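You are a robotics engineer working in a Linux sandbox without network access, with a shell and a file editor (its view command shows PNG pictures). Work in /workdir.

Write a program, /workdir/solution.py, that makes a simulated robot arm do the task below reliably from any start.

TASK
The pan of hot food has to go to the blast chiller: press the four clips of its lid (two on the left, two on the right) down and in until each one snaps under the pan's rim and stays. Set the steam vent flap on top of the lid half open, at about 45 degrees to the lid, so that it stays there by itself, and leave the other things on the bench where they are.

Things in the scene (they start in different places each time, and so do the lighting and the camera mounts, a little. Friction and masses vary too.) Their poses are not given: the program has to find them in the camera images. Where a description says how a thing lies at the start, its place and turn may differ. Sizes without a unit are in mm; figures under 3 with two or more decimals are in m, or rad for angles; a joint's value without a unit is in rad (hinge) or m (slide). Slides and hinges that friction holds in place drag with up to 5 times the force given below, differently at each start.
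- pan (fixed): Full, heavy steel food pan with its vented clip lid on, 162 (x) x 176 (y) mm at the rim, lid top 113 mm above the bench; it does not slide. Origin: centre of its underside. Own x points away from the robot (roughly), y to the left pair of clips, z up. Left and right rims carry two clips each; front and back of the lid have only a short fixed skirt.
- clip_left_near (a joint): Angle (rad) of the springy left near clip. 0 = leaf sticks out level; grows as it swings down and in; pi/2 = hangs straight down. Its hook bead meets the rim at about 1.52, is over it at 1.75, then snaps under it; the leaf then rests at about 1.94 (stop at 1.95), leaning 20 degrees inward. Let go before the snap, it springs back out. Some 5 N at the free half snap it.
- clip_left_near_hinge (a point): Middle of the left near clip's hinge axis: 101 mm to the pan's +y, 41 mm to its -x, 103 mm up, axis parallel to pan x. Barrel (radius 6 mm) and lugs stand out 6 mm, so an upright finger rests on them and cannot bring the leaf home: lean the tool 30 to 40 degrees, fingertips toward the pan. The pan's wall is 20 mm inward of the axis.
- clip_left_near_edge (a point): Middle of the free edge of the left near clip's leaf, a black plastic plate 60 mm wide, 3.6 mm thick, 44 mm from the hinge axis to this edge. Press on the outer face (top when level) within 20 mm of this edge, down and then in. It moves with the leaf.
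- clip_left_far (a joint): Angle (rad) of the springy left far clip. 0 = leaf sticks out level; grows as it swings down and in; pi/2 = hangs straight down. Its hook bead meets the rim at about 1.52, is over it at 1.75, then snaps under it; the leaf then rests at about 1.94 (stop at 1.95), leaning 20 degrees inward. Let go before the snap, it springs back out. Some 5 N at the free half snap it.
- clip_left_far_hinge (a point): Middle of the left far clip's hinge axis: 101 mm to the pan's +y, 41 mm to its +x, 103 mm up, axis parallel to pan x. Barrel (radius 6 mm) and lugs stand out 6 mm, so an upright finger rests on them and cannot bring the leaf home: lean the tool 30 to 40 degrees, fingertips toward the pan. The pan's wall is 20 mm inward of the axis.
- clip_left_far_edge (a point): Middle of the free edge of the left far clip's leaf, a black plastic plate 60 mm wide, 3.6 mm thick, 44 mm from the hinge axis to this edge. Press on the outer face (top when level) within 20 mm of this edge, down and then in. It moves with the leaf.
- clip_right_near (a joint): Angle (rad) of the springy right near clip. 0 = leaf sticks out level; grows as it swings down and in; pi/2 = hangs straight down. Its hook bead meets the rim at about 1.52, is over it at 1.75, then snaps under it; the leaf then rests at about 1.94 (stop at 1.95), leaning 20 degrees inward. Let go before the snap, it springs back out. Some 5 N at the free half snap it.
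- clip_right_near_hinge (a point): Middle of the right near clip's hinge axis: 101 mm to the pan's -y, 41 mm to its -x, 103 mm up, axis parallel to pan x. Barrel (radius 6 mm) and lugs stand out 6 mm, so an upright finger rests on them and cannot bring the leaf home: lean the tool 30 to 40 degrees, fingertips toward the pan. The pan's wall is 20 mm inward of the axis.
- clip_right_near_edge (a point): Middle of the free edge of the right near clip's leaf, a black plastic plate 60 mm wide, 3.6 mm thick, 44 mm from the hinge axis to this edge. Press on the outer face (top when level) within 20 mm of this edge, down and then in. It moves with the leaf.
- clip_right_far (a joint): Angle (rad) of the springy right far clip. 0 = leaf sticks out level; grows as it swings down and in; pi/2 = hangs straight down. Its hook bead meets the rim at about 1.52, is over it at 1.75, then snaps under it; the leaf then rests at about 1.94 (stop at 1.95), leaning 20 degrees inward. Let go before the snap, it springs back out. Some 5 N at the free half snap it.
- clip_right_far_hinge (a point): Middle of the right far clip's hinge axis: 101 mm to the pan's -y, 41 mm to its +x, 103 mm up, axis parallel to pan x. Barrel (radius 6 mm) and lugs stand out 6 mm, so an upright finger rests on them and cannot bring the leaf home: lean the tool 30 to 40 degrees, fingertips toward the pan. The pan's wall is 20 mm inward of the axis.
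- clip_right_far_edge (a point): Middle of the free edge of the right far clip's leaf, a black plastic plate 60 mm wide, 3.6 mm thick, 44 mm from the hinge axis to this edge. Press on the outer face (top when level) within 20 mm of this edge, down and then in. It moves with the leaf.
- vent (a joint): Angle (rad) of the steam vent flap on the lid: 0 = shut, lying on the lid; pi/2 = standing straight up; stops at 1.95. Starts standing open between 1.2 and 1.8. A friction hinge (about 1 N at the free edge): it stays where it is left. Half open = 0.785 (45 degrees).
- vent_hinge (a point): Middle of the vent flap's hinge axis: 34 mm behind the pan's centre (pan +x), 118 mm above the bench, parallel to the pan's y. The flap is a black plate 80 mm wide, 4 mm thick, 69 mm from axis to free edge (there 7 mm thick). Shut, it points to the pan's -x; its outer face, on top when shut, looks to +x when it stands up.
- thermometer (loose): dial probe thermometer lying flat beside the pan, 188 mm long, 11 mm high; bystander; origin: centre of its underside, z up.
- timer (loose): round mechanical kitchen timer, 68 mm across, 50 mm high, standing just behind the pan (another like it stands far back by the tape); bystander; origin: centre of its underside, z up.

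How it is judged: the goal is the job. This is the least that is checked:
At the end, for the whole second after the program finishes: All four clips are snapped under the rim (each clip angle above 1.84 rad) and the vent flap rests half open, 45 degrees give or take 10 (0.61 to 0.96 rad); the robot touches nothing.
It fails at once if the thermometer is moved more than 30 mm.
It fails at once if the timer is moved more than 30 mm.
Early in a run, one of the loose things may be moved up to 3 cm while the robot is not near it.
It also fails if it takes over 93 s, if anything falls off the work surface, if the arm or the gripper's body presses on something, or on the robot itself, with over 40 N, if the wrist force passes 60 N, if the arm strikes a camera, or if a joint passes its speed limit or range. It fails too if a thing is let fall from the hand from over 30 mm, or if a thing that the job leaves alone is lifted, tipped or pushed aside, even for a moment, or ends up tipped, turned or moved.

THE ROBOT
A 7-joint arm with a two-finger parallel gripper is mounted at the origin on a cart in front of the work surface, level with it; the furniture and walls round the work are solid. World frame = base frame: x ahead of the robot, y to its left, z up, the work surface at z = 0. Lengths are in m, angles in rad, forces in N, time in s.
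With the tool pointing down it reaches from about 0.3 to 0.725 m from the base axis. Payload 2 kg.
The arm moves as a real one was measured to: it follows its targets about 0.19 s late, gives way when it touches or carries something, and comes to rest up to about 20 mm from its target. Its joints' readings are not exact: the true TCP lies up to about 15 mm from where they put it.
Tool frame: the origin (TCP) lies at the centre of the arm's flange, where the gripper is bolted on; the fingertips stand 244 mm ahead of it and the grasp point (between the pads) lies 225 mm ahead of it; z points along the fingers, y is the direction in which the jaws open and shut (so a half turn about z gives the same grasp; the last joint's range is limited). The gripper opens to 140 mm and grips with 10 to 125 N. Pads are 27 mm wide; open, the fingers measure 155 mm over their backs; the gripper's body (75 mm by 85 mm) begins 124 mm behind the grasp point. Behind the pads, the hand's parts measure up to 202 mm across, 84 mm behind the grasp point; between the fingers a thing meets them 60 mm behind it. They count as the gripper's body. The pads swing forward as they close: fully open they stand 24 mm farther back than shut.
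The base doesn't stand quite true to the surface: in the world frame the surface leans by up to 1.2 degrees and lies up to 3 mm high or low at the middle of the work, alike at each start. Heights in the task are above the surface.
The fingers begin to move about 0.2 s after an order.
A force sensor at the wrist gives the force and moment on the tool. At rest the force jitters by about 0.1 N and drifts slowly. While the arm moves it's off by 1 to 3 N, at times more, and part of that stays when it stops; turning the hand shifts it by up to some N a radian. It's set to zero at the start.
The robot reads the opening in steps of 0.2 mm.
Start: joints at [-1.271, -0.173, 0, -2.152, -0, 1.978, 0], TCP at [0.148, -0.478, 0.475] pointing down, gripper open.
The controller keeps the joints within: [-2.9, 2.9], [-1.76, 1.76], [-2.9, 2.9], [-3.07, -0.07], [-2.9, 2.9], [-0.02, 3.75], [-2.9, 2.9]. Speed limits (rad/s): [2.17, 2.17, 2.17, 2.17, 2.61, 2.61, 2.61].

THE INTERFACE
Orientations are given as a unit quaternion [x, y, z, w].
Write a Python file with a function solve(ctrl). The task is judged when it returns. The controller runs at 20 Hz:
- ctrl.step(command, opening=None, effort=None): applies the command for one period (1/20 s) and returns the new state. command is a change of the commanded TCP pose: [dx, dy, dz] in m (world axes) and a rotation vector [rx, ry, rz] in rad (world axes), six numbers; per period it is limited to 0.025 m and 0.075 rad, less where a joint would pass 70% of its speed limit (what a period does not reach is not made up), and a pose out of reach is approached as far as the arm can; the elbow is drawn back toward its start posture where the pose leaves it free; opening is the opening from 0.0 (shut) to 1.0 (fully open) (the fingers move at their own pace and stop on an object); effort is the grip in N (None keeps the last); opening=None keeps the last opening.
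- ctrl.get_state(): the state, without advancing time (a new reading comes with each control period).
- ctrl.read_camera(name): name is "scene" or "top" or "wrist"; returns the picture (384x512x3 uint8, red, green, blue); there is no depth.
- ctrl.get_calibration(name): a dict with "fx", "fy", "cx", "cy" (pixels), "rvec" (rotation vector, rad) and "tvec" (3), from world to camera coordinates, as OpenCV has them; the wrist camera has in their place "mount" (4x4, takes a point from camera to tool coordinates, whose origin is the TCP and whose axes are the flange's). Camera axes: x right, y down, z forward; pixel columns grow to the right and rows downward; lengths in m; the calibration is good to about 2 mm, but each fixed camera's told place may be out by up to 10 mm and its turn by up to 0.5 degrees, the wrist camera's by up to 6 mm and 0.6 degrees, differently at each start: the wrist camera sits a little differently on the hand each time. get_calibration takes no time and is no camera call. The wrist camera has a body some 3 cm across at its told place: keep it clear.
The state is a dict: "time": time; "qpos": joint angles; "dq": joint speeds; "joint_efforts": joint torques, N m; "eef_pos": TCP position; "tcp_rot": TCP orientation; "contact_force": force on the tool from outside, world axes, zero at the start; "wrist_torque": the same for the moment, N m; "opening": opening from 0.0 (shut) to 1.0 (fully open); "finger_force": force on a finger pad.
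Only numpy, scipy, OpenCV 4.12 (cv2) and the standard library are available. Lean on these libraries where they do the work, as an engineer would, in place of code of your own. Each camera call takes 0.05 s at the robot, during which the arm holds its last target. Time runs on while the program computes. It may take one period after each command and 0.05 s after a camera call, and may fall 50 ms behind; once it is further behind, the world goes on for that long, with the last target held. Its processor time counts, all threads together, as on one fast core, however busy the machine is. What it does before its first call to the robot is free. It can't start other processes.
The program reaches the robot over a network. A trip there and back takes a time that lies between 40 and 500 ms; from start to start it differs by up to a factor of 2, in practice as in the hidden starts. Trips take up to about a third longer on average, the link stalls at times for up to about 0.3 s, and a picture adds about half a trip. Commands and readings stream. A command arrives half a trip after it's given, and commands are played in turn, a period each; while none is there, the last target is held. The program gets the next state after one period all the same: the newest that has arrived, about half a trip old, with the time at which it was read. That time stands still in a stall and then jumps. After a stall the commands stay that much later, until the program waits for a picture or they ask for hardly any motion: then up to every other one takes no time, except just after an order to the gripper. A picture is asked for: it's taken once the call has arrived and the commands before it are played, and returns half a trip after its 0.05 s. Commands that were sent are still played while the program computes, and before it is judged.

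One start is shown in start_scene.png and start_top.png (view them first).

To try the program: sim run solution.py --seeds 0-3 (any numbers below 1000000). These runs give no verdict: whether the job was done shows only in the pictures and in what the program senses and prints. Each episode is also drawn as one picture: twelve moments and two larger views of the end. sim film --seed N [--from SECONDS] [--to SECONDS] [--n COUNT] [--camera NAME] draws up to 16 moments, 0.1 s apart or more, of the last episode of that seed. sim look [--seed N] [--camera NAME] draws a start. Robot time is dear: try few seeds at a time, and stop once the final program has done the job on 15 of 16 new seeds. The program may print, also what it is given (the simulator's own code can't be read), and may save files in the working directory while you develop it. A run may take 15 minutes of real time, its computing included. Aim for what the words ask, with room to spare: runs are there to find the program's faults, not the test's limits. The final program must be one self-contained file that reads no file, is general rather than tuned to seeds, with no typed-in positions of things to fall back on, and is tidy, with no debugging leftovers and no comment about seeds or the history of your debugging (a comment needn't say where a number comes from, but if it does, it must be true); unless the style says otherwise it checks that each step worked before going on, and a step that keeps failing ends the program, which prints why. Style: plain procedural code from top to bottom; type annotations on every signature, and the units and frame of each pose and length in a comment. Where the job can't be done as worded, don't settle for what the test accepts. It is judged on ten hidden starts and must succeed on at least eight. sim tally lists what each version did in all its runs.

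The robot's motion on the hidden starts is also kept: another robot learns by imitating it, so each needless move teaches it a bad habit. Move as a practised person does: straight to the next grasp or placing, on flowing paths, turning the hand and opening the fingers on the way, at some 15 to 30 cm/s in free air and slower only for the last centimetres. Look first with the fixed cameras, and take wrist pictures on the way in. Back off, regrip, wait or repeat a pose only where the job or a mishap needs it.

View /workdir/start_scene.png

View /workdir/start_top.png

```bash
cd /workdir; ls -la; sim --help; nproc; python3 -V; python3 -c "import matplotlib; print(matplotlib.__version__)"; pip list 2>/dev/null
```

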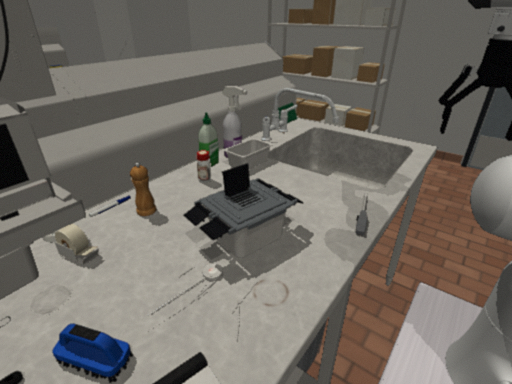

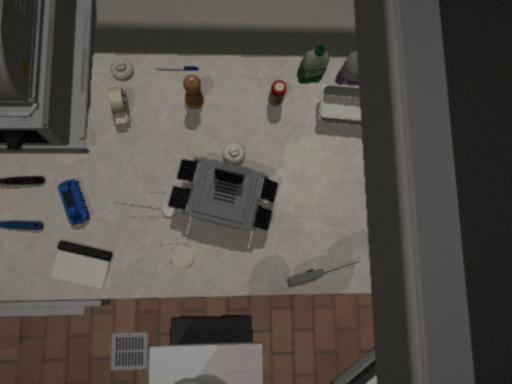

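```text
total 592
drwxr-xr-x  3 agent agent   4096 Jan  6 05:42 .
drwxr-xr-x 23 root  root    4096 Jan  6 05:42 ..
drwxr-xr-x  2 agent agent   4096 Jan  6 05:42 pics
-rw-r--r--  1 agent agent 296723 Jan  1  1970 start_scene.png
-rw-r--r--  1 agent agent 293346 Jan  1  1970 start_top.png
usage: sim [-h] {run,look,film,tally} ...

positional arguments:
  {run,look,film,tally}

options:
  -h, --help            show this help message and exit
4
Python 3.13.15
Traceback (most recent call last):
  File "<string>", line 1, in <module>
    import matplotlib; print(matplotlib.__version__)
    ^^^^^^^^^^^^^^^^^
ModuleNotFoundError: No module named 'matplotlib'
```

```bash
cd /workdir; for c in run look film tally; do sim $c --help; done; ls pics; sim tally; for s in 1 2 3; do sim look --seed $s; done; ls -la . pics
```

```text
usage: sim run [-h] [--seeds SEEDS] [--film] program

positional arguments:
  program

options:
  -h, --help     show this help message and exit
  --seeds SEEDS
  --film
usage: sim look [-h] [--seed SEED] [--camera CAMERA]

options:
  -h, --help       show this help message and exit
  --seed SEED
  --camera CAMERA
usage: sim film [-h] [--seed SEED] [--from START] [--to STOP] [--n N]
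                [--camera CAMERA]

options:
  -h, --help       show this help message and exit
  --seed SEED
  --from START
  --to STOP
  --n N
  --camera CAMERA
usage: sim tally [-h] [program]

positional arguments:
  program

options:
  -h, --help  show this help message and exit
no runs yet
picture: /workdir/pics/look_1.png
picture: /workdir/pics/look_2.png
picture: /workdir/pics/look_3.png
.:
total 592
drwxr-xr-x  3 agent agent   4096 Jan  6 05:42 .
drwxr-xr-x 23 root  root    4096 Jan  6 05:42 ..
drwxr-xr-x  2 agent agent   4096 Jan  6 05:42 pics
-rw-r--r--  1 agent agent 296723 Jan  1  1970 start_scene.png
-rw-r--r--  1 agent agent 293346 Jan  1  1970 start_top.png

pics:
total 896
drwxr-xr-x 2 agent agent   4096 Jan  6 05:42 .
drwxr-xr-x 3 agent agent   4096 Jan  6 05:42 ..
-rw-r--r-- 1 agent agent 301266 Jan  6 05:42 look_1.png
-rw-r--r-- 1 agent agent 301095 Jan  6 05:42 look_2.png
-rw-r--r-- 1 agent agent 299383 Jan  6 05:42 look_3.png
```

View /workdir/pics/look_1.png

View /workdir/pics/look_2.png

```bash
cd /workdir; mkdir -p d; cat > cap.py <<'E'
import numpy as np, cv2, pickle, time
def solve(ctrl):
    s=ctrl.get_state(); print(s)
    D={'s':s}
    for n in ('top','scene','wrist'):
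        D[n]=ctrl.read_camera(n); D[n+'_c']=ctrl.get_calibration(n); print(n,D[n+'_c'],ctrl.get_state()['time'])
    pickle.dump(D,open('/workdir/d/cap_%d.pkl'%int(time.time()*1000),'wb'))
E
sim run cap.py --seeds 0; ls d
```

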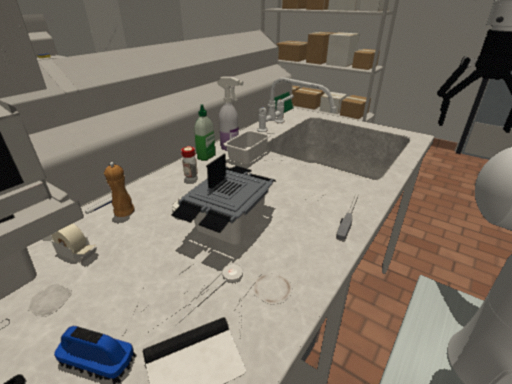

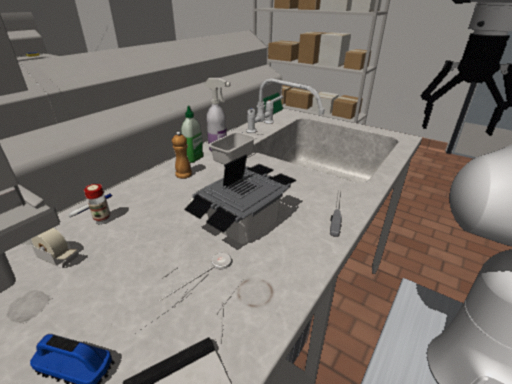

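```text
seed 0: ran (1.89 s)
  peaks (forces smoothed over 0.04 s; joint_speed as a share of its limit): {'wrist_N': 0.08, 'joint_speed': 0.0}
  printed:
    {'time': 0.0, 'qpos': array([-1.27100757e+00, -1.70640526e-01,  1.46711118e-05, -2.15262037e+00,
           -6.10712729e-08,  1.97839354e+00,  1.44686385e-05]), 'dq': array([-0.00378195, -0.00147003, -0.00315673,  0.00013746,  0.00188398,
            0.00535395,  0.00043861]), 'joint_efforts': array([ -0.38027095, -26.39444033,  -0.6021026 ,  24.15938984,
             0.63176402,   2.61789189,  -0.0265657 ]), 'eef_pos': array([ 0.14773268, -0.4779115 ,  0.47328001]), 'tcp_rot': array([ 0.80477147, -0.59358206, -0.00144385, -0.00106334]), 'contact_force': array([0., 0., 0.]), 'wrist_torque': array([-0.00152784, -0.00098826, -0.00229811]), 'finger_force': 0.0, 'opening': 0.9999428571428571}
    top {'fx': 469.98165142827605, 'fy': 469.98165142827605, 'cx': 254.34406792019422, 'cy': 194.4107323774029, 'rvec': array([ 2.17199723, -2.16062682,  0.26620711]), 'tvec': array([-0.11249948,  0.57487773,  1.30723512])} 0.15
    scene {'fx': 316.5227825796601, 'fy': 316.5227825796601, 'cx': 253.37055809034766, 'cy': 191.6232764624873, 'rvec': array([ 0.6840764 , -2.40733884,  1.3330481 ]), 'tvec': array([0.37506918, 0.27991323, 0.53126444])} 0.3417
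    wrist {'fx': 273.18745261488976, 'fy': 273.18745261488976, 'cx': 253.92097138192054, 'cy': 194.3717810564731, 'mount': array([[-2.06117649e-06,  9.73479406e-01,  2.28774662e-01,
            -7.60743187e-02],
           [-9.99999864e-01,  1.17114786e-04, -5.07355175e-04,
            -1.06119190e-02],
           [-5.20692710e-04, -2.28774632e-01,  9.73479274e-01,
             2.18812876e-02],
           [ 0.00000000e+00,  0.00000000e+00,  0.00000000e+00,
             1.00000000e+00]])} 0.5417
1 run
cap_1799214191956.pkl
```

```bash
cd /workdir; cat > t.py <<'E'
import pickle,glob,cv2,numpy as np
from scipy.spatial.transform import Rotation as R
np.set_printoptions(precision=3,suppress=True)
D=pickle.load(open(glob.glob('d/cap*')[0],'rb'))
for n in('top','scene'):
    c=D[n+'_c'];M=R.from_rotvec(c['rvec']).as_matrix();print(n,-M.T@c['tvec'],M[2])
print(R.from_quat(D['s']['tcp_rot']).as_matrix())
a=cv2.resize(D['top'][130:260,150:300],None,fx=6,fy=6,interpolation=cv2.INTER_CUBIC)
b=cv2.resize(D['scene'][150:280,170:320],None,fx=6,fy=6,interpolation=cv2.INTER_CUBIC)
cv2.imwrite('a.png',np.hstack([a,b])[...,::-1]);cv2.imwrite('b.png',D['wrist'][...,::-1])
E
python3 t.py
```

View /workdir/a.png

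View /workdir/b.png

```text
top [ 0.346 -0.008  1.39 ] [ 0.169 -0.075 -0.983]
scene [0.134 0.452 0.529] [ 0.477 -0.707 -0.522]
[[ 0.295 -0.955 -0.001]
 [-0.955 -0.295  0.003]
 [-0.004  0.    -1.   ]]
```

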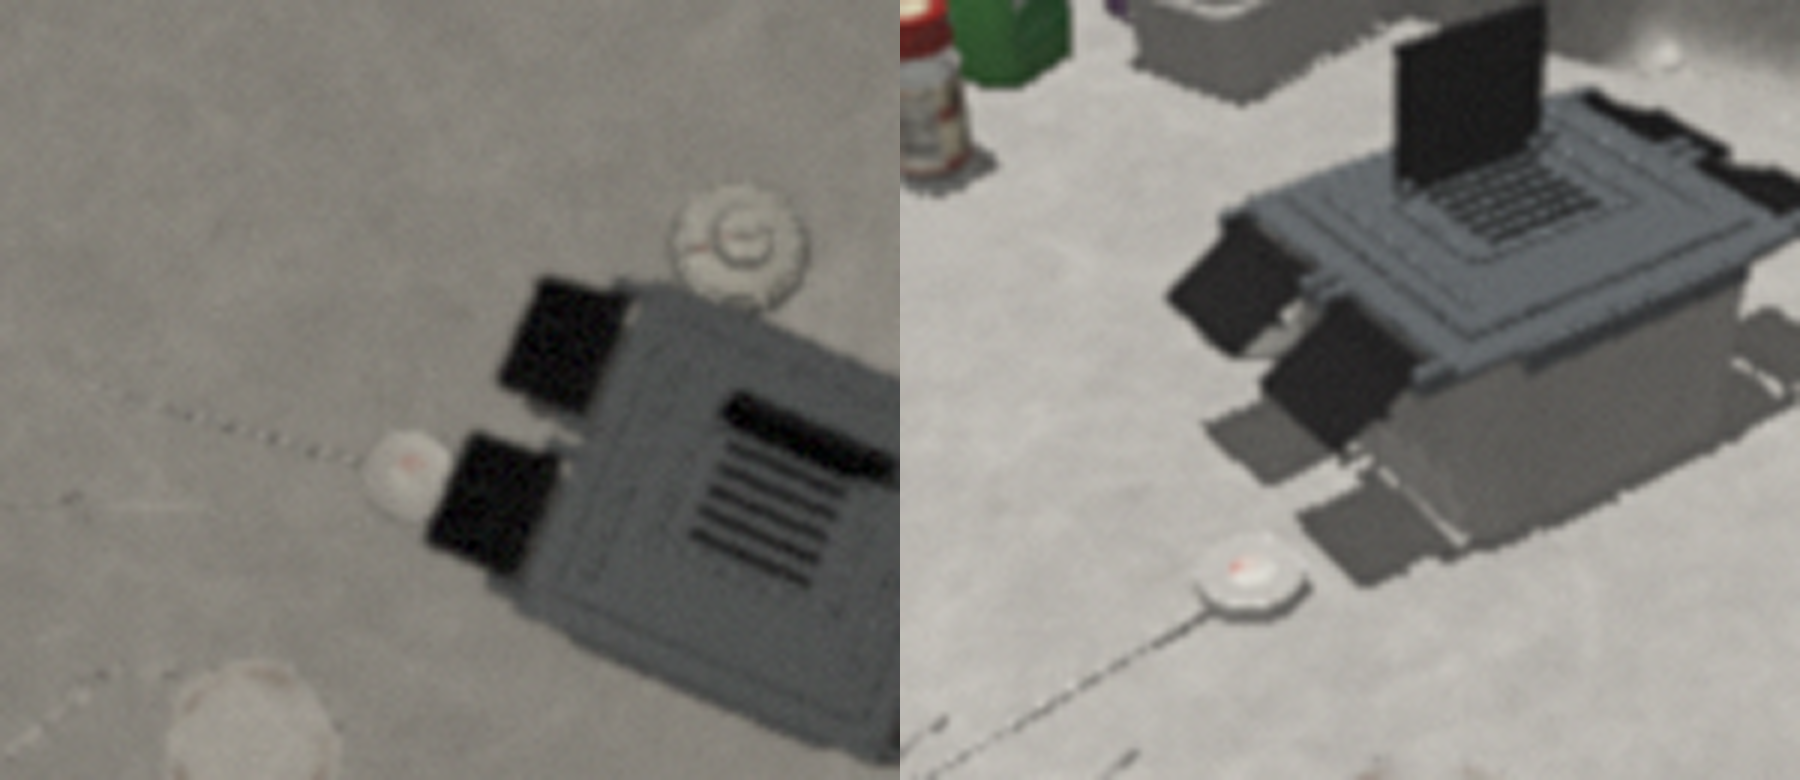

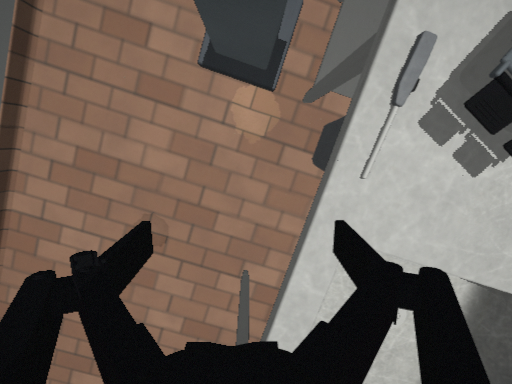

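```bash
cd /workdir; sim run cap.py --seeds 1-7 | grep -E "seed|wrist|top" | cut -c1-200; cat > t.py <<'E'
import pickle,glob,cv2,numpy as np
from scipy.spatial.transform import Rotation as R
np.set_printoptions(precision=3,suppress=True)
T=[];S=[]
for f in sorted(glob.glob('d/cap*')):
  D=pickle.load(open(f,'rb'))
  for n in('top','scene'):
    c=D[n+'_c'];M=R.from_rotvec(c['rvec']).as_matrix();print(n,-M.T@c['tvec'],M[2],end=' ')
  print(D['wrist_c']['mount'][:3,3])
  T.append(D['top']);S.append(D['scene'])
g=lambda T:np.vstack([np.hstack(T[:4]),np.hstack(T[4:])])[...,::-1]
cv2.imwrite('a.png',g(T));cv2.imwrite('b.png',g(S))
E
python3 t.py
```

View /workdir/a.png

View /workdir/b.png

```text
seed 1: ran (1.9 s)
  peaks (forces smoothed over 0.04 s; joint_speed as a share of its limit): {'wrist_N': 0.08, 'joint_speed': 0.0}
             0.65107269,   2.62621698,  -0.02690509]), 'eef_pos': array([ 0.1477315 , -0.47791408,  0.47327353]), 'tcp_rot': array([ 0.80477559, -0.59357649, -0.00143973, -0.00106319]), 'contact_force
    top {'fx': 469.98165142827605, 'fy': 469.98165142827605, 'cx': 254.34406792019422, 'cy': 194.4107323774029, 'rvec': array([ 2.16368181, -2.19531357,  0.24316384]), 'tvec': array([-0.11361376,  0.5
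    wrist {'fx': 273.18745261488976, 'fy': 273.18745261488976, 'cx': 253.92097138192054, 'cy': 194.3717810564731, 'mount': array([[-2.06117649e-06,  9.73479406e-01,  2.28774662e-01,
seed 2: ran (2.11 s)
  peaks (forces smoothed over 0.04 s; joint_speed as a share of its limit): {'wrist_N': 0.08, 'joint_speed': 0.0}
             0.63770238,   2.61936301,  -0.05001167]), 'eef_pos': array([ 0.14774053, -0.4779138 ,  0.47327799]), 'tcp_rot': array([ 0.80478042, -0.59356996, -0.00143655, -0.00105442]), 'contact_force
    top {'fx': 469.98165142827605, 'fy': 469.98165142827605, 'cx': 254.34406792019422, 'cy': 194.4107323774029, 'rvec': array([ 2.13483869, -2.19007649,  0.25464823]), 'tvec': array([-0.10621181,  0.5
    wrist {'fx': 273.18745261488976, 'fy': 273.18745261488976, 'cx': 253.92097138192054, 'cy': 194.3717810564731, 'mount': array([[-2.06117649e-06,  9.73479406e-01,  2.28774662e-01,
seed 3: ran (2.03 s)
  peaks (forces smoothed over 0.04 s; joint_speed as a share of its limit): {'wrist_N': 0.08, 'joint_speed': 0.0}
            6.37138848e-01,  2.63194428e+00, -2.23812234e-02]), 'eef_pos': array([ 0.14773249, -0.47791445,  0.47327724]), 'tcp_rot': array([ 0.80477147, -0.59358207, -0.00143463, -0.0010669 ]), 'cont
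    top {'fx': 469.98165142827605, 'fy': 469.98165142827605, 'cx': 254.34406792019422, 'cy': 194.4107323774029, 'rvec': array([ 2.16526748, -2.18192879,  0.24558477]), 'tvec': array([-0.12200264,  0.5
    wrist {'fx': 273.18745261488976, 'fy': 273.18745261488976, 'cx': 253.92097138192054, 'cy': 194.3717810564731, 'mount': array([[-2.06117649e-06,  9.73479406e-01,  2.28774662e-01,
seed 4: ran (2.07 s)
  peaks (forces smoothed over 0.04 s; joint_speed as a share of its limit): {'wrist_N': 0.08, 'joint_speed': 0.0}
             0.62727819,   2.64789896,  -0.05526267]), 'eef_pos': array([ 0.14773497, -0.47791531,  0.47327984]), 'tcp_rot': array([ 0.80478028, -0.59357015, -0.0014358 , -0.00106105]), 'contact_force
    top {'fx': 469.98165142827605, 'fy': 469.98165142827605, 'cx': 254.34406792019422, 'cy': 194.4107323774029, 'rvec': array([ 2.13392189, -2.19791302,  0.27375616]), 'tvec': array([-0.11205941,  0.5
    wrist {'fx': 273.18745261488976, 'fy': 273.18745261488976, 'cx': 253.92097138192054, 'cy': 194.3717810564731, 'mount': array([[-2.06117649e-06,  9.73479406e-01,  2.28774662e-01,
seed 5: ran (1.92 s)
  peaks (forces smoothed over 0.04 s; joint_speed as a share of its limit): {'wrist_N': 0.08, 'joint_speed': 0.0}
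            6.23366710e-01,  2.61397982e+00, -1.77200713e-02]), 'eef_pos': array([ 0.14773288, -0.47790901,  0.47327352]), 'tcp_rot': array([ 0.80478077, -0.59356944, -0.00144463, -0.00106883]), 'cont
    top {'fx': 469.98165142827605, 'fy': 469.98165142827605, 'cx': 254.34406792019422, 'cy': 194.4107323774029, 'rvec': array([ 2.14300899, -2.17925508,  0.27600082]), 'tvec': array([-0.11646189,  0.5
    wrist {'fx': 273.18745261488976, 'fy': 273.18745261488976, 'cx': 253.92097138192054, 'cy': 194.3717810564731, 'mount': array([[-2.06117649e-06,  9.73479406e-01,  2.28774662e-01,
seed 6: ran (2.01 s)
  peaks (forces smoothed over 0.04 s; joint_speed as a share of its limit): {'wrist_N': 0.08, 'joint_speed': 0.0}
             0.61378866,   2.63047382,  -0.04203882]), 'eef_pos': array([ 0.14772607, -0.47791545,  0.47328112]), 'tcp_rot': array([ 0.80477367, -0.59357912, -0.00143522, -0.00105228]), 'contact_force
    top {'fx': 469.98165142827605, 'fy': 469.98165142827605, 'cx': 254.34406792019422, 'cy': 194.4107323774029, 'rvec': array([ 2.19985487, -2.13479279,  0.25451375]), 'tvec': array([-0.14809021,  0.5
    wrist {'fx': 273.18745261488976, 'fy': 273.18745261488976, 'cx': 253.92097138192054, 'cy': 194.3717810564731, 'mount': array([[-2.06117649e-06,  9.73479406e-01,  2.28774662e-01,
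seed 7: ran (1.97 s)
  peaks (forces smoothed over 0.04 s; joint_speed as a share of its limit): {'wrist_N': 0.08, 'joint_speed': 0.0}
            6.25684449e-01,  2.59458803e+00, -2.49725639e-02]), 'eef_pos': array([ 0.14772674, -0.47791205,  0.47326701]), 'tcp_rot': array([ 0.80477242, -0.59358075, -0.0014493 , -0.00107155]), 'cont
    top {'fx': 469.98165142827605, 'fy': 469.98165142827605, 'cx': 254.34406792019422, 'cy': 194.4107323774029, 'rvec': array([ 2.17499723, -2.19278293,  0.28250501]), 'tvec': array([-0.14187699,  0.5
    wrist {'fx': 273.18745261488976, 'fy': 273.18745261488976, 'cx': 253.92097138192054, 'cy': 194.3717810564731, 'mount': array([[-2.06117649e-06,  9.73479406e-01,  2.28774662e-01,
top [ 0.346 -0.008  1.39 ] [ 0.169 -0.075 -0.983] scene [0.134 0.452 0.529] [ 0.477 -0.707 -0.522] [-0.076 -0.011  0.022]
top [ 0.341 -0.017  1.382] [ 0.145 -0.077 -0.986] scene [0.152 0.471 0.528] [ 0.507 -0.684 -0.524] [-0.076 -0.011  0.022]
top [ 0.33  -0.027  1.416] [ 0.167 -0.068 -0.984] scene [0.128 0.455 0.533] [ 0.492 -0.691 -0.53 ] [-0.076 -0.011  0.022]
top [ 0.345 -0.027  1.41 ] [ 0.153 -0.072 -0.986] scene [0.139 0.467 0.538] [ 0.499 -0.692 -0.522] [-0.076 -0.011  0.022]
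top [ 0.344 -0.02   1.377] [ 0.17  -0.081 -0.982] scene [0.144 0.477 0.553] [ 0.485 -0.692 -0.536] [-0.076 -0.011  0.022]
top [ 0.319 -0.02   1.408] [ 0.177 -0.077 -0.981] scene [0.143 0.482 0.528] [ 0.521 -0.7   -0.488] [-0.076 -0.011  0.022]
top [ 0.325 -0.038  1.412] [ 0.164 -0.068 -0.984] scene [0.152 0.483 0.554] [ 0.493 -0.699 -0.518] [-0.076 -0.011  0.022]
top [ 0.341 -0.01   1.38 ] [ 0.156 -0.101 -0.983] scene [0.119 0.462 0.523] [ 0.519 -0.703 -0.485] [-0.076 -0.011  0.022]
```

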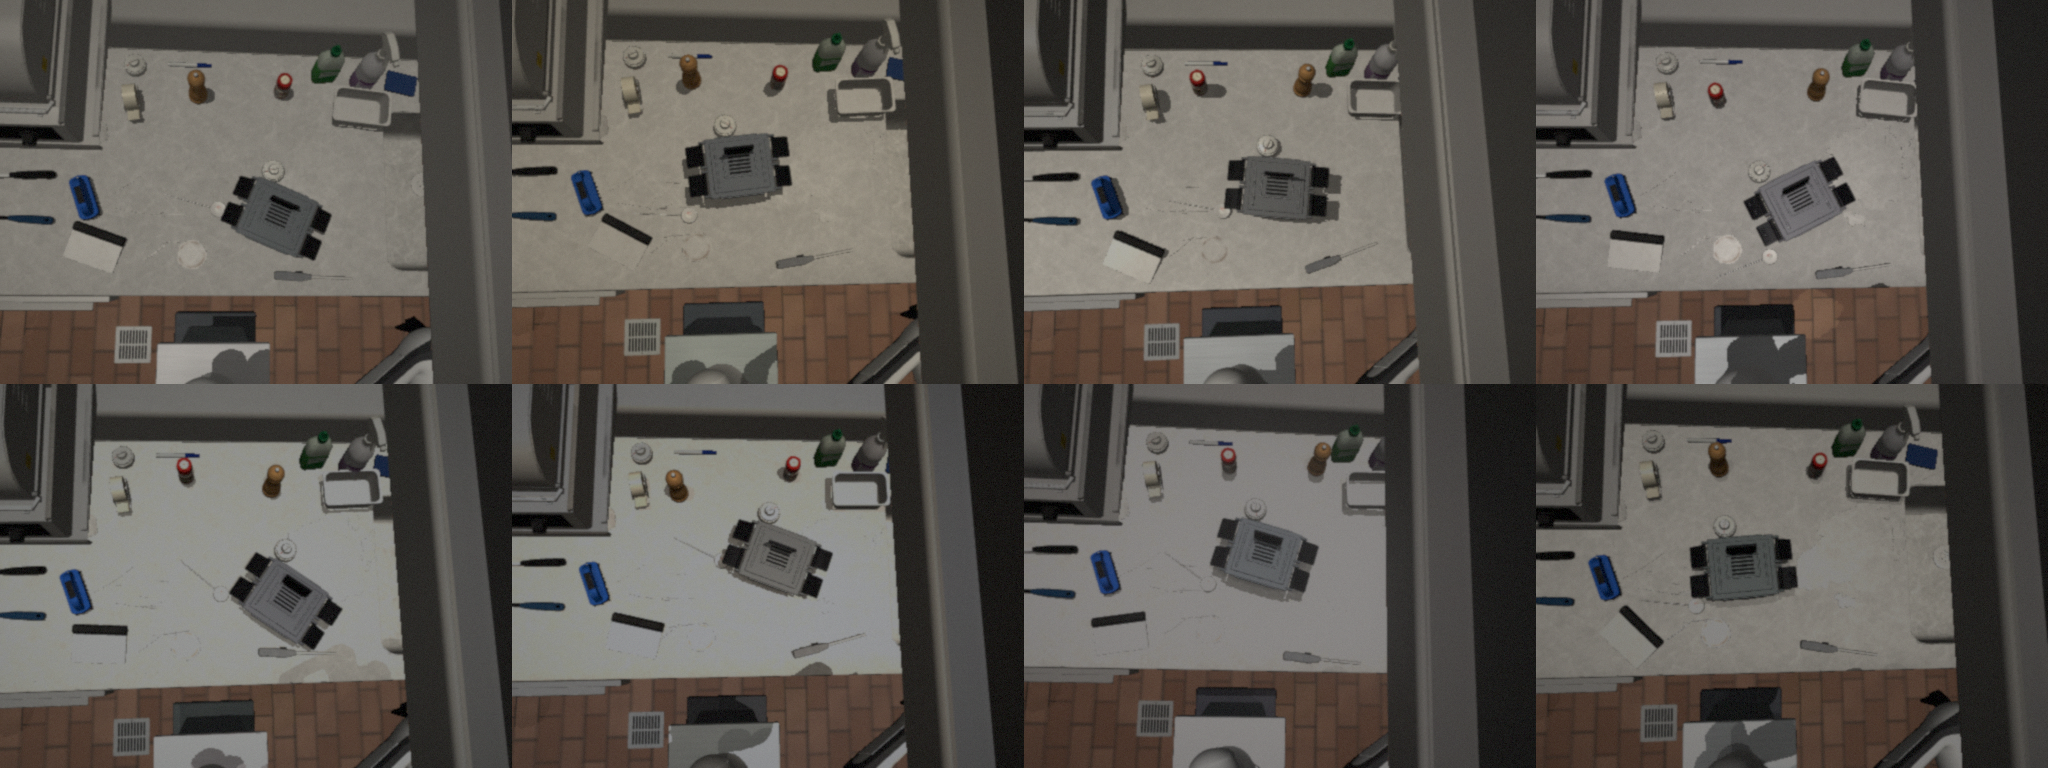

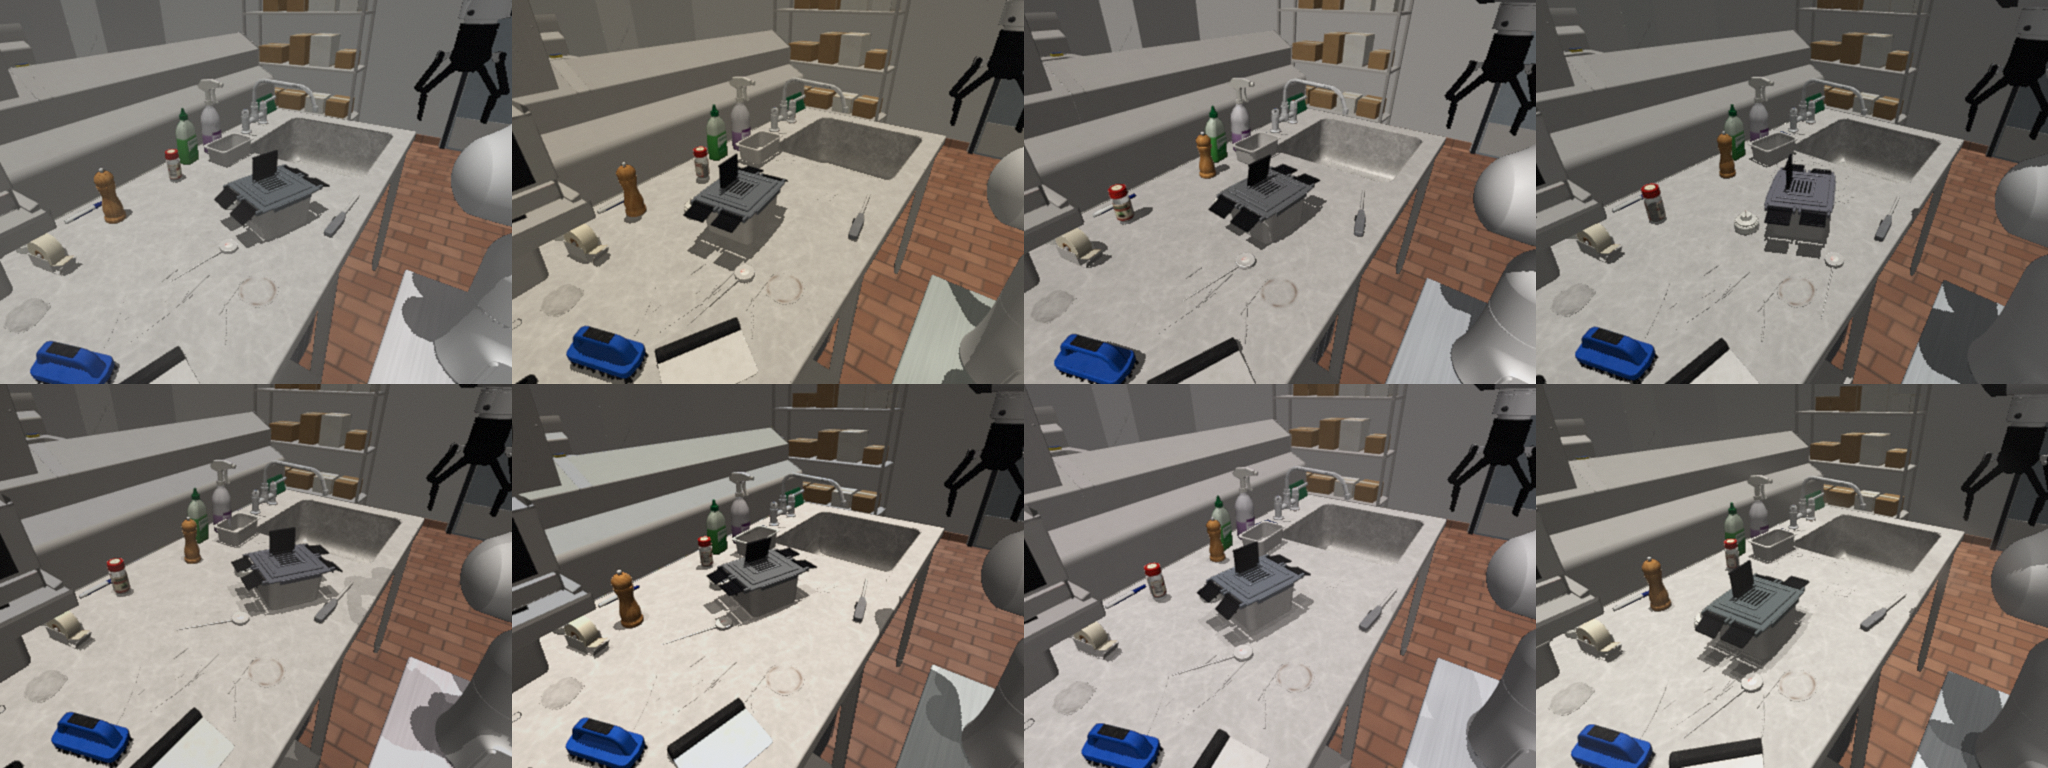

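```bash
cd /workdir; cat > base.py <<'E'
import numpy as np, cv2, pickle, time
from scipy.spatial.transform import Rotation as R
def proj(P,c):
    q=P@R.from_rotvec(c['rvec']).as_matrix().T+c['tvec']
    return q[...,:2]/q[...,2:]*[c['fx'],c['fy']]+[c['cx'],c['cy']]
def coarse(img,c):
    cell=.004
    xs=np.arange(.2,.95,cell);ys=np.arange(-.5,.45,cell)
    X,Y=np.meshgrid(xs,ys,indexing='ij')
    uv=proj(np.stack([X,Y,np.full_like(X,.1)],-1),c).astype(np.float32)
    g=np.log(img.max(2).astype(np.float32)+10)
    plan=cv2.remap(g,uv[...,0],uv[...,1],cv2.INTER_LINEAR)
    t=np.arange(-44,45)*cell;A,B=np.meshgrid(t,t,indexing='ij');best=[]
    for yaw in np.radians(np.arange(-60,61,4)):
        x=A*np.cos(yaw)+B*np.sin(yaw);y=abs(-A*np.sin(yaw)+B*np.cos(yaw))
        T=np.zeros_like(A,np.float32)
        T[(abs(x)<.085)&(y<.1)]=-.35
        T[(abs(abs(x)-.041)<.03)&(y>.101)&(y<.139)]=-1
        T[(abs(x-.034)<.01)&(y<.04)]=-1
        m=cv2.matchTemplate(plan,T,cv2.TM_CCOEFF_NORMED)
        _,s,_,(j,i)=cv2.minMaxLoc(m);best.append((s,xs[i+44],ys[j+44],yaw))
    return max(best)
E
cat > t.py <<'E'
from base import *
import glob
for f in sorted(glob.glob('d/cap*')):
  D=pickle.load(open(f,'rb'));t=time.time();print(np.round(coarse(D['top'],D['top_c']),3),time.time()-t)
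E
python3 t.py
cat base.py > ex.py; cat >> ex.py <<'E'
def solve(ctrl):
    L={'log':[],'pics':[]}
    s=ctrl.get_state()
    for n in('top','scene','wrist'):L[n+'_c']=ctrl.get_calibration(n)
    def pics(tag,names=('wrist','scene','top')):
        for n in names:
            a=ctrl.get_state();im=ctrl.read_camera(n);L['pics'].append((tag,n,im,a,ctrl.get_state()))
    pics('start')
    _,x,y,yaw=coarse(L['pics'][2][2],L['top_c']);L['pan']=(x,y,yaw)
    P=R.from_euler('z',yaw);o=np.array([x,y,0])
    cp=s['eef_pos'].copy();cr=R.from_quat(s['tcp_rot'])
    down=R.from_matrix(np.array([[0,-1,0],[-1,0,0],[0,0,-1]]).T)
    def go(tip,tilt,T,op,hold=12):
        nonlocal cp,cr
        r1=P*R.from_euler('x',np.radians(tilt))*down;t1=o+P.apply(tip)
        r0=cr;t0=cp+cr.apply([0,0,.244]);n=int(T*20);rv=(r1*r0.inv()).as_rotvec()
        for i in range(1,n+1+hold):
            u=min(i/n,1);u=u*u*(3-2*u)
            r=R.from_rotvec(rv*u)*r0;p=t0+(t1-t0)*u-r.apply([0,0,.244])
            s=ctrl.step(np.r_[p-cp,(r*cr.inv()).as_rotvec()],opening=op);cp,cr=p,r
            L['log'].append((cp,cr.as_quat(),s))
        print(np.round(s['time'],2),'tip err',np.round(P.inv().apply(s['eef_pos']+R.from_quat(s['tcp_rot']).apply([0,0,.244])-t1)*1000,1),np.degrees((R.from_quat(s['tcp_rot'])*cr.inv()).as_rotvec()).round(2),s['qpos'].round(2),s['contact_force'].round(1),s['opening'])
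    go([0,-.16,.16],35,2.8,.5);pics('right')
    go([0,-.11,.21],20,1.2,0,0)
    go([.08,0,.23],0,1.2,0);pics('vent')
    go([0,.11,.22],-20,1.2,.5,0)
    go([0,.16,.16],-35,1.2,.5);pics('left')
    pickle.dump(L,open('/workdir/d/ex_%d.pkl'%int(time.time()*1000),'wb'))
E
sim run ex.py --seeds 4-6
```

```text
[ 0.896  0.508 -0.168 -0.419] 0.0204312801361084
[ 0.848  0.612 -0.04   0.14 ] 0.01790928840637207
[ 0.835  0.572 -0.116 -0.14 ] 0.017894506454467773
[ 0.84   0.532 -0.148  0.489] 0.017917871475219727
[ 0.846  0.504 -0.208 -0.628] 0.017828702926635742
[ 0.853  0.616 -0.152 -0.349] 0.018035173416137695
[ 0.846  0.612 -0.084 -0.279] 0.018006324768066406
[ 0.846  0.576 -0.008  0.07 ] 0.01800990104675293
seed 4: ran (13.91 s)
  peaks (forces smoothed over 0.04 s; joint_speed as a share of its limit): {'wrist_N': 1.38, 'joint_speed': 0.29}
  printed:
    3.97 tip err [-8.7 -4.3 -2.4] [-0.32  0.26  1.65] [-1.12  0.17  0.1  -2.01  0.55  1.86  0.9 ] [-0.3  1.2 -0.3] 0.49997142857142857
    6.19 tip err [  4.   -6.3 -10.2] [ 3.56 -2.12  1.38] [-0.99  0.03  0.15 -2.04  0.43  1.93  1.15] [-0.2  1.5  0.2] 0.0
    7.99 tip err [-2.2  1.2 -5. ] [ 0.33 -0.81  0.9 ] [-0.63  0.19  0.22 -1.73 -0.03  1.93  1.78] [ 0.2  1.8 -0. ] 0.0
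    9.97 tip err [  8.  -17.3  -3.1] [ 3.93 -2.38  1.37] [-0.29  0.22  0.2  -1.71 -0.28  1.78  2.16] [0.4 1.1 0.3] 0.49997142857142857
    11.77 tip err [-0.3 -1.5 -5.8] [ 0.53 -0.09  0.89] [ 0.1   0.61  0.02 -1.33 -0.45  1.52  2.38] [0.8 1.7 0.1] 0.49997142857142857
seed 5: ran (13.18 s)
  peaks (forces smoothed over 0.04 s; joint_speed as a share of its limit): {'wrist_N': 1.51, 'joint_speed': 0.25}
  printed:
    3.97 tip err [-4.1 -6.6 -8.5] [-1.89 -0.23  0.82] [-0.93  0.51  0.2  -1.53  0.45  1.78  1.  ] [ 0.1 -1.7  0.6] 0.49997142857142857
    5.79 tip err [ 5.5 -4.4 -8.9] [ 3.41 -1.15  1.41] [-0.79  0.38  0.2  -1.57  0.33  1.81  1.2 ] [ 0.7 -1.1  0.7] 0.0
    7.59 tip err [-1.4 -0.1 -4.7] [ 0.32 -0.51  0.9 ] [-0.35  0.53  0.13 -1.23 -0.06  1.76  1.68] [ 0.9 -0.5 -0.2] 0.0
    9.41 tip err [18.9 -3.4 -6.4] [ 4.19 -1.06  1.41] [-0.01  0.5   0.07 -1.31 -0.29  1.69  2.  ] [ 1.1  1.1 -1.1] 0.49997142857142857
    11.21 tip err [ 0.1 -1.2 -5.2] [0.55 0.16 0.89] [ 0.31  0.81 -0.1  -1.03 -0.43  1.49  2.17] [ 1.6  0.5 -1. ] 0.49997142857142857
seed 6: ran (13.55 s)
  peaks (forces smoothed over 0.04 s; joint_speed as a share of its limit): {'wrist_N': 1.44, 'joint_speed': 0.25}
  printed:
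    4.05 tip err [-6.5 -5.3 -7.2] [-1.45 -0.21  1.06] [-0.87  0.43  0.22 -1.66  0.46  1.82  0.99] [ 0.4 -0.1  0.5] 0.49997142857142857
    5.97 tip err [ 5.1 -4.6 -9.6] [ 3.79 -0.92  1.44] [-0.72  0.3   0.22 -1.68  0.35  1.85  1.2 ] [0.6 0.4 0.8] 0.0
    7.77 tip err [-1.7  0.2 -4.9] [ 0.38 -0.53  0.9 ] [-0.28  0.45  0.16 -1.35 -0.06  1.8   1.72] [ 0.7 -0.6  0.3] 0.0
    9.68 tip err [17.8 -5.9 -5.7] [ 4.56 -0.74  1.4 ] [ 0.06  0.45  0.1  -1.38 -0.29  1.7   2.04] [-0.   0.  -0.3] 0.49997142857142857
    11.48 tip err [ 0.1 -1.3 -5.4] [0.5  0.18 0.89] [ 0.4   0.78 -0.08 -1.07 -0.43  1.48  2.21] [ 0.1 -1.  -0. ] 0.49997142857142857
seed 4 drawn, picture: /workdir/pics/film_11_4.png
seed 5 drawn, picture: /workdir/pics/film_11_5.png
seed 6 drawn, picture: /workdir/pics/film_11_6.png
3 run
```

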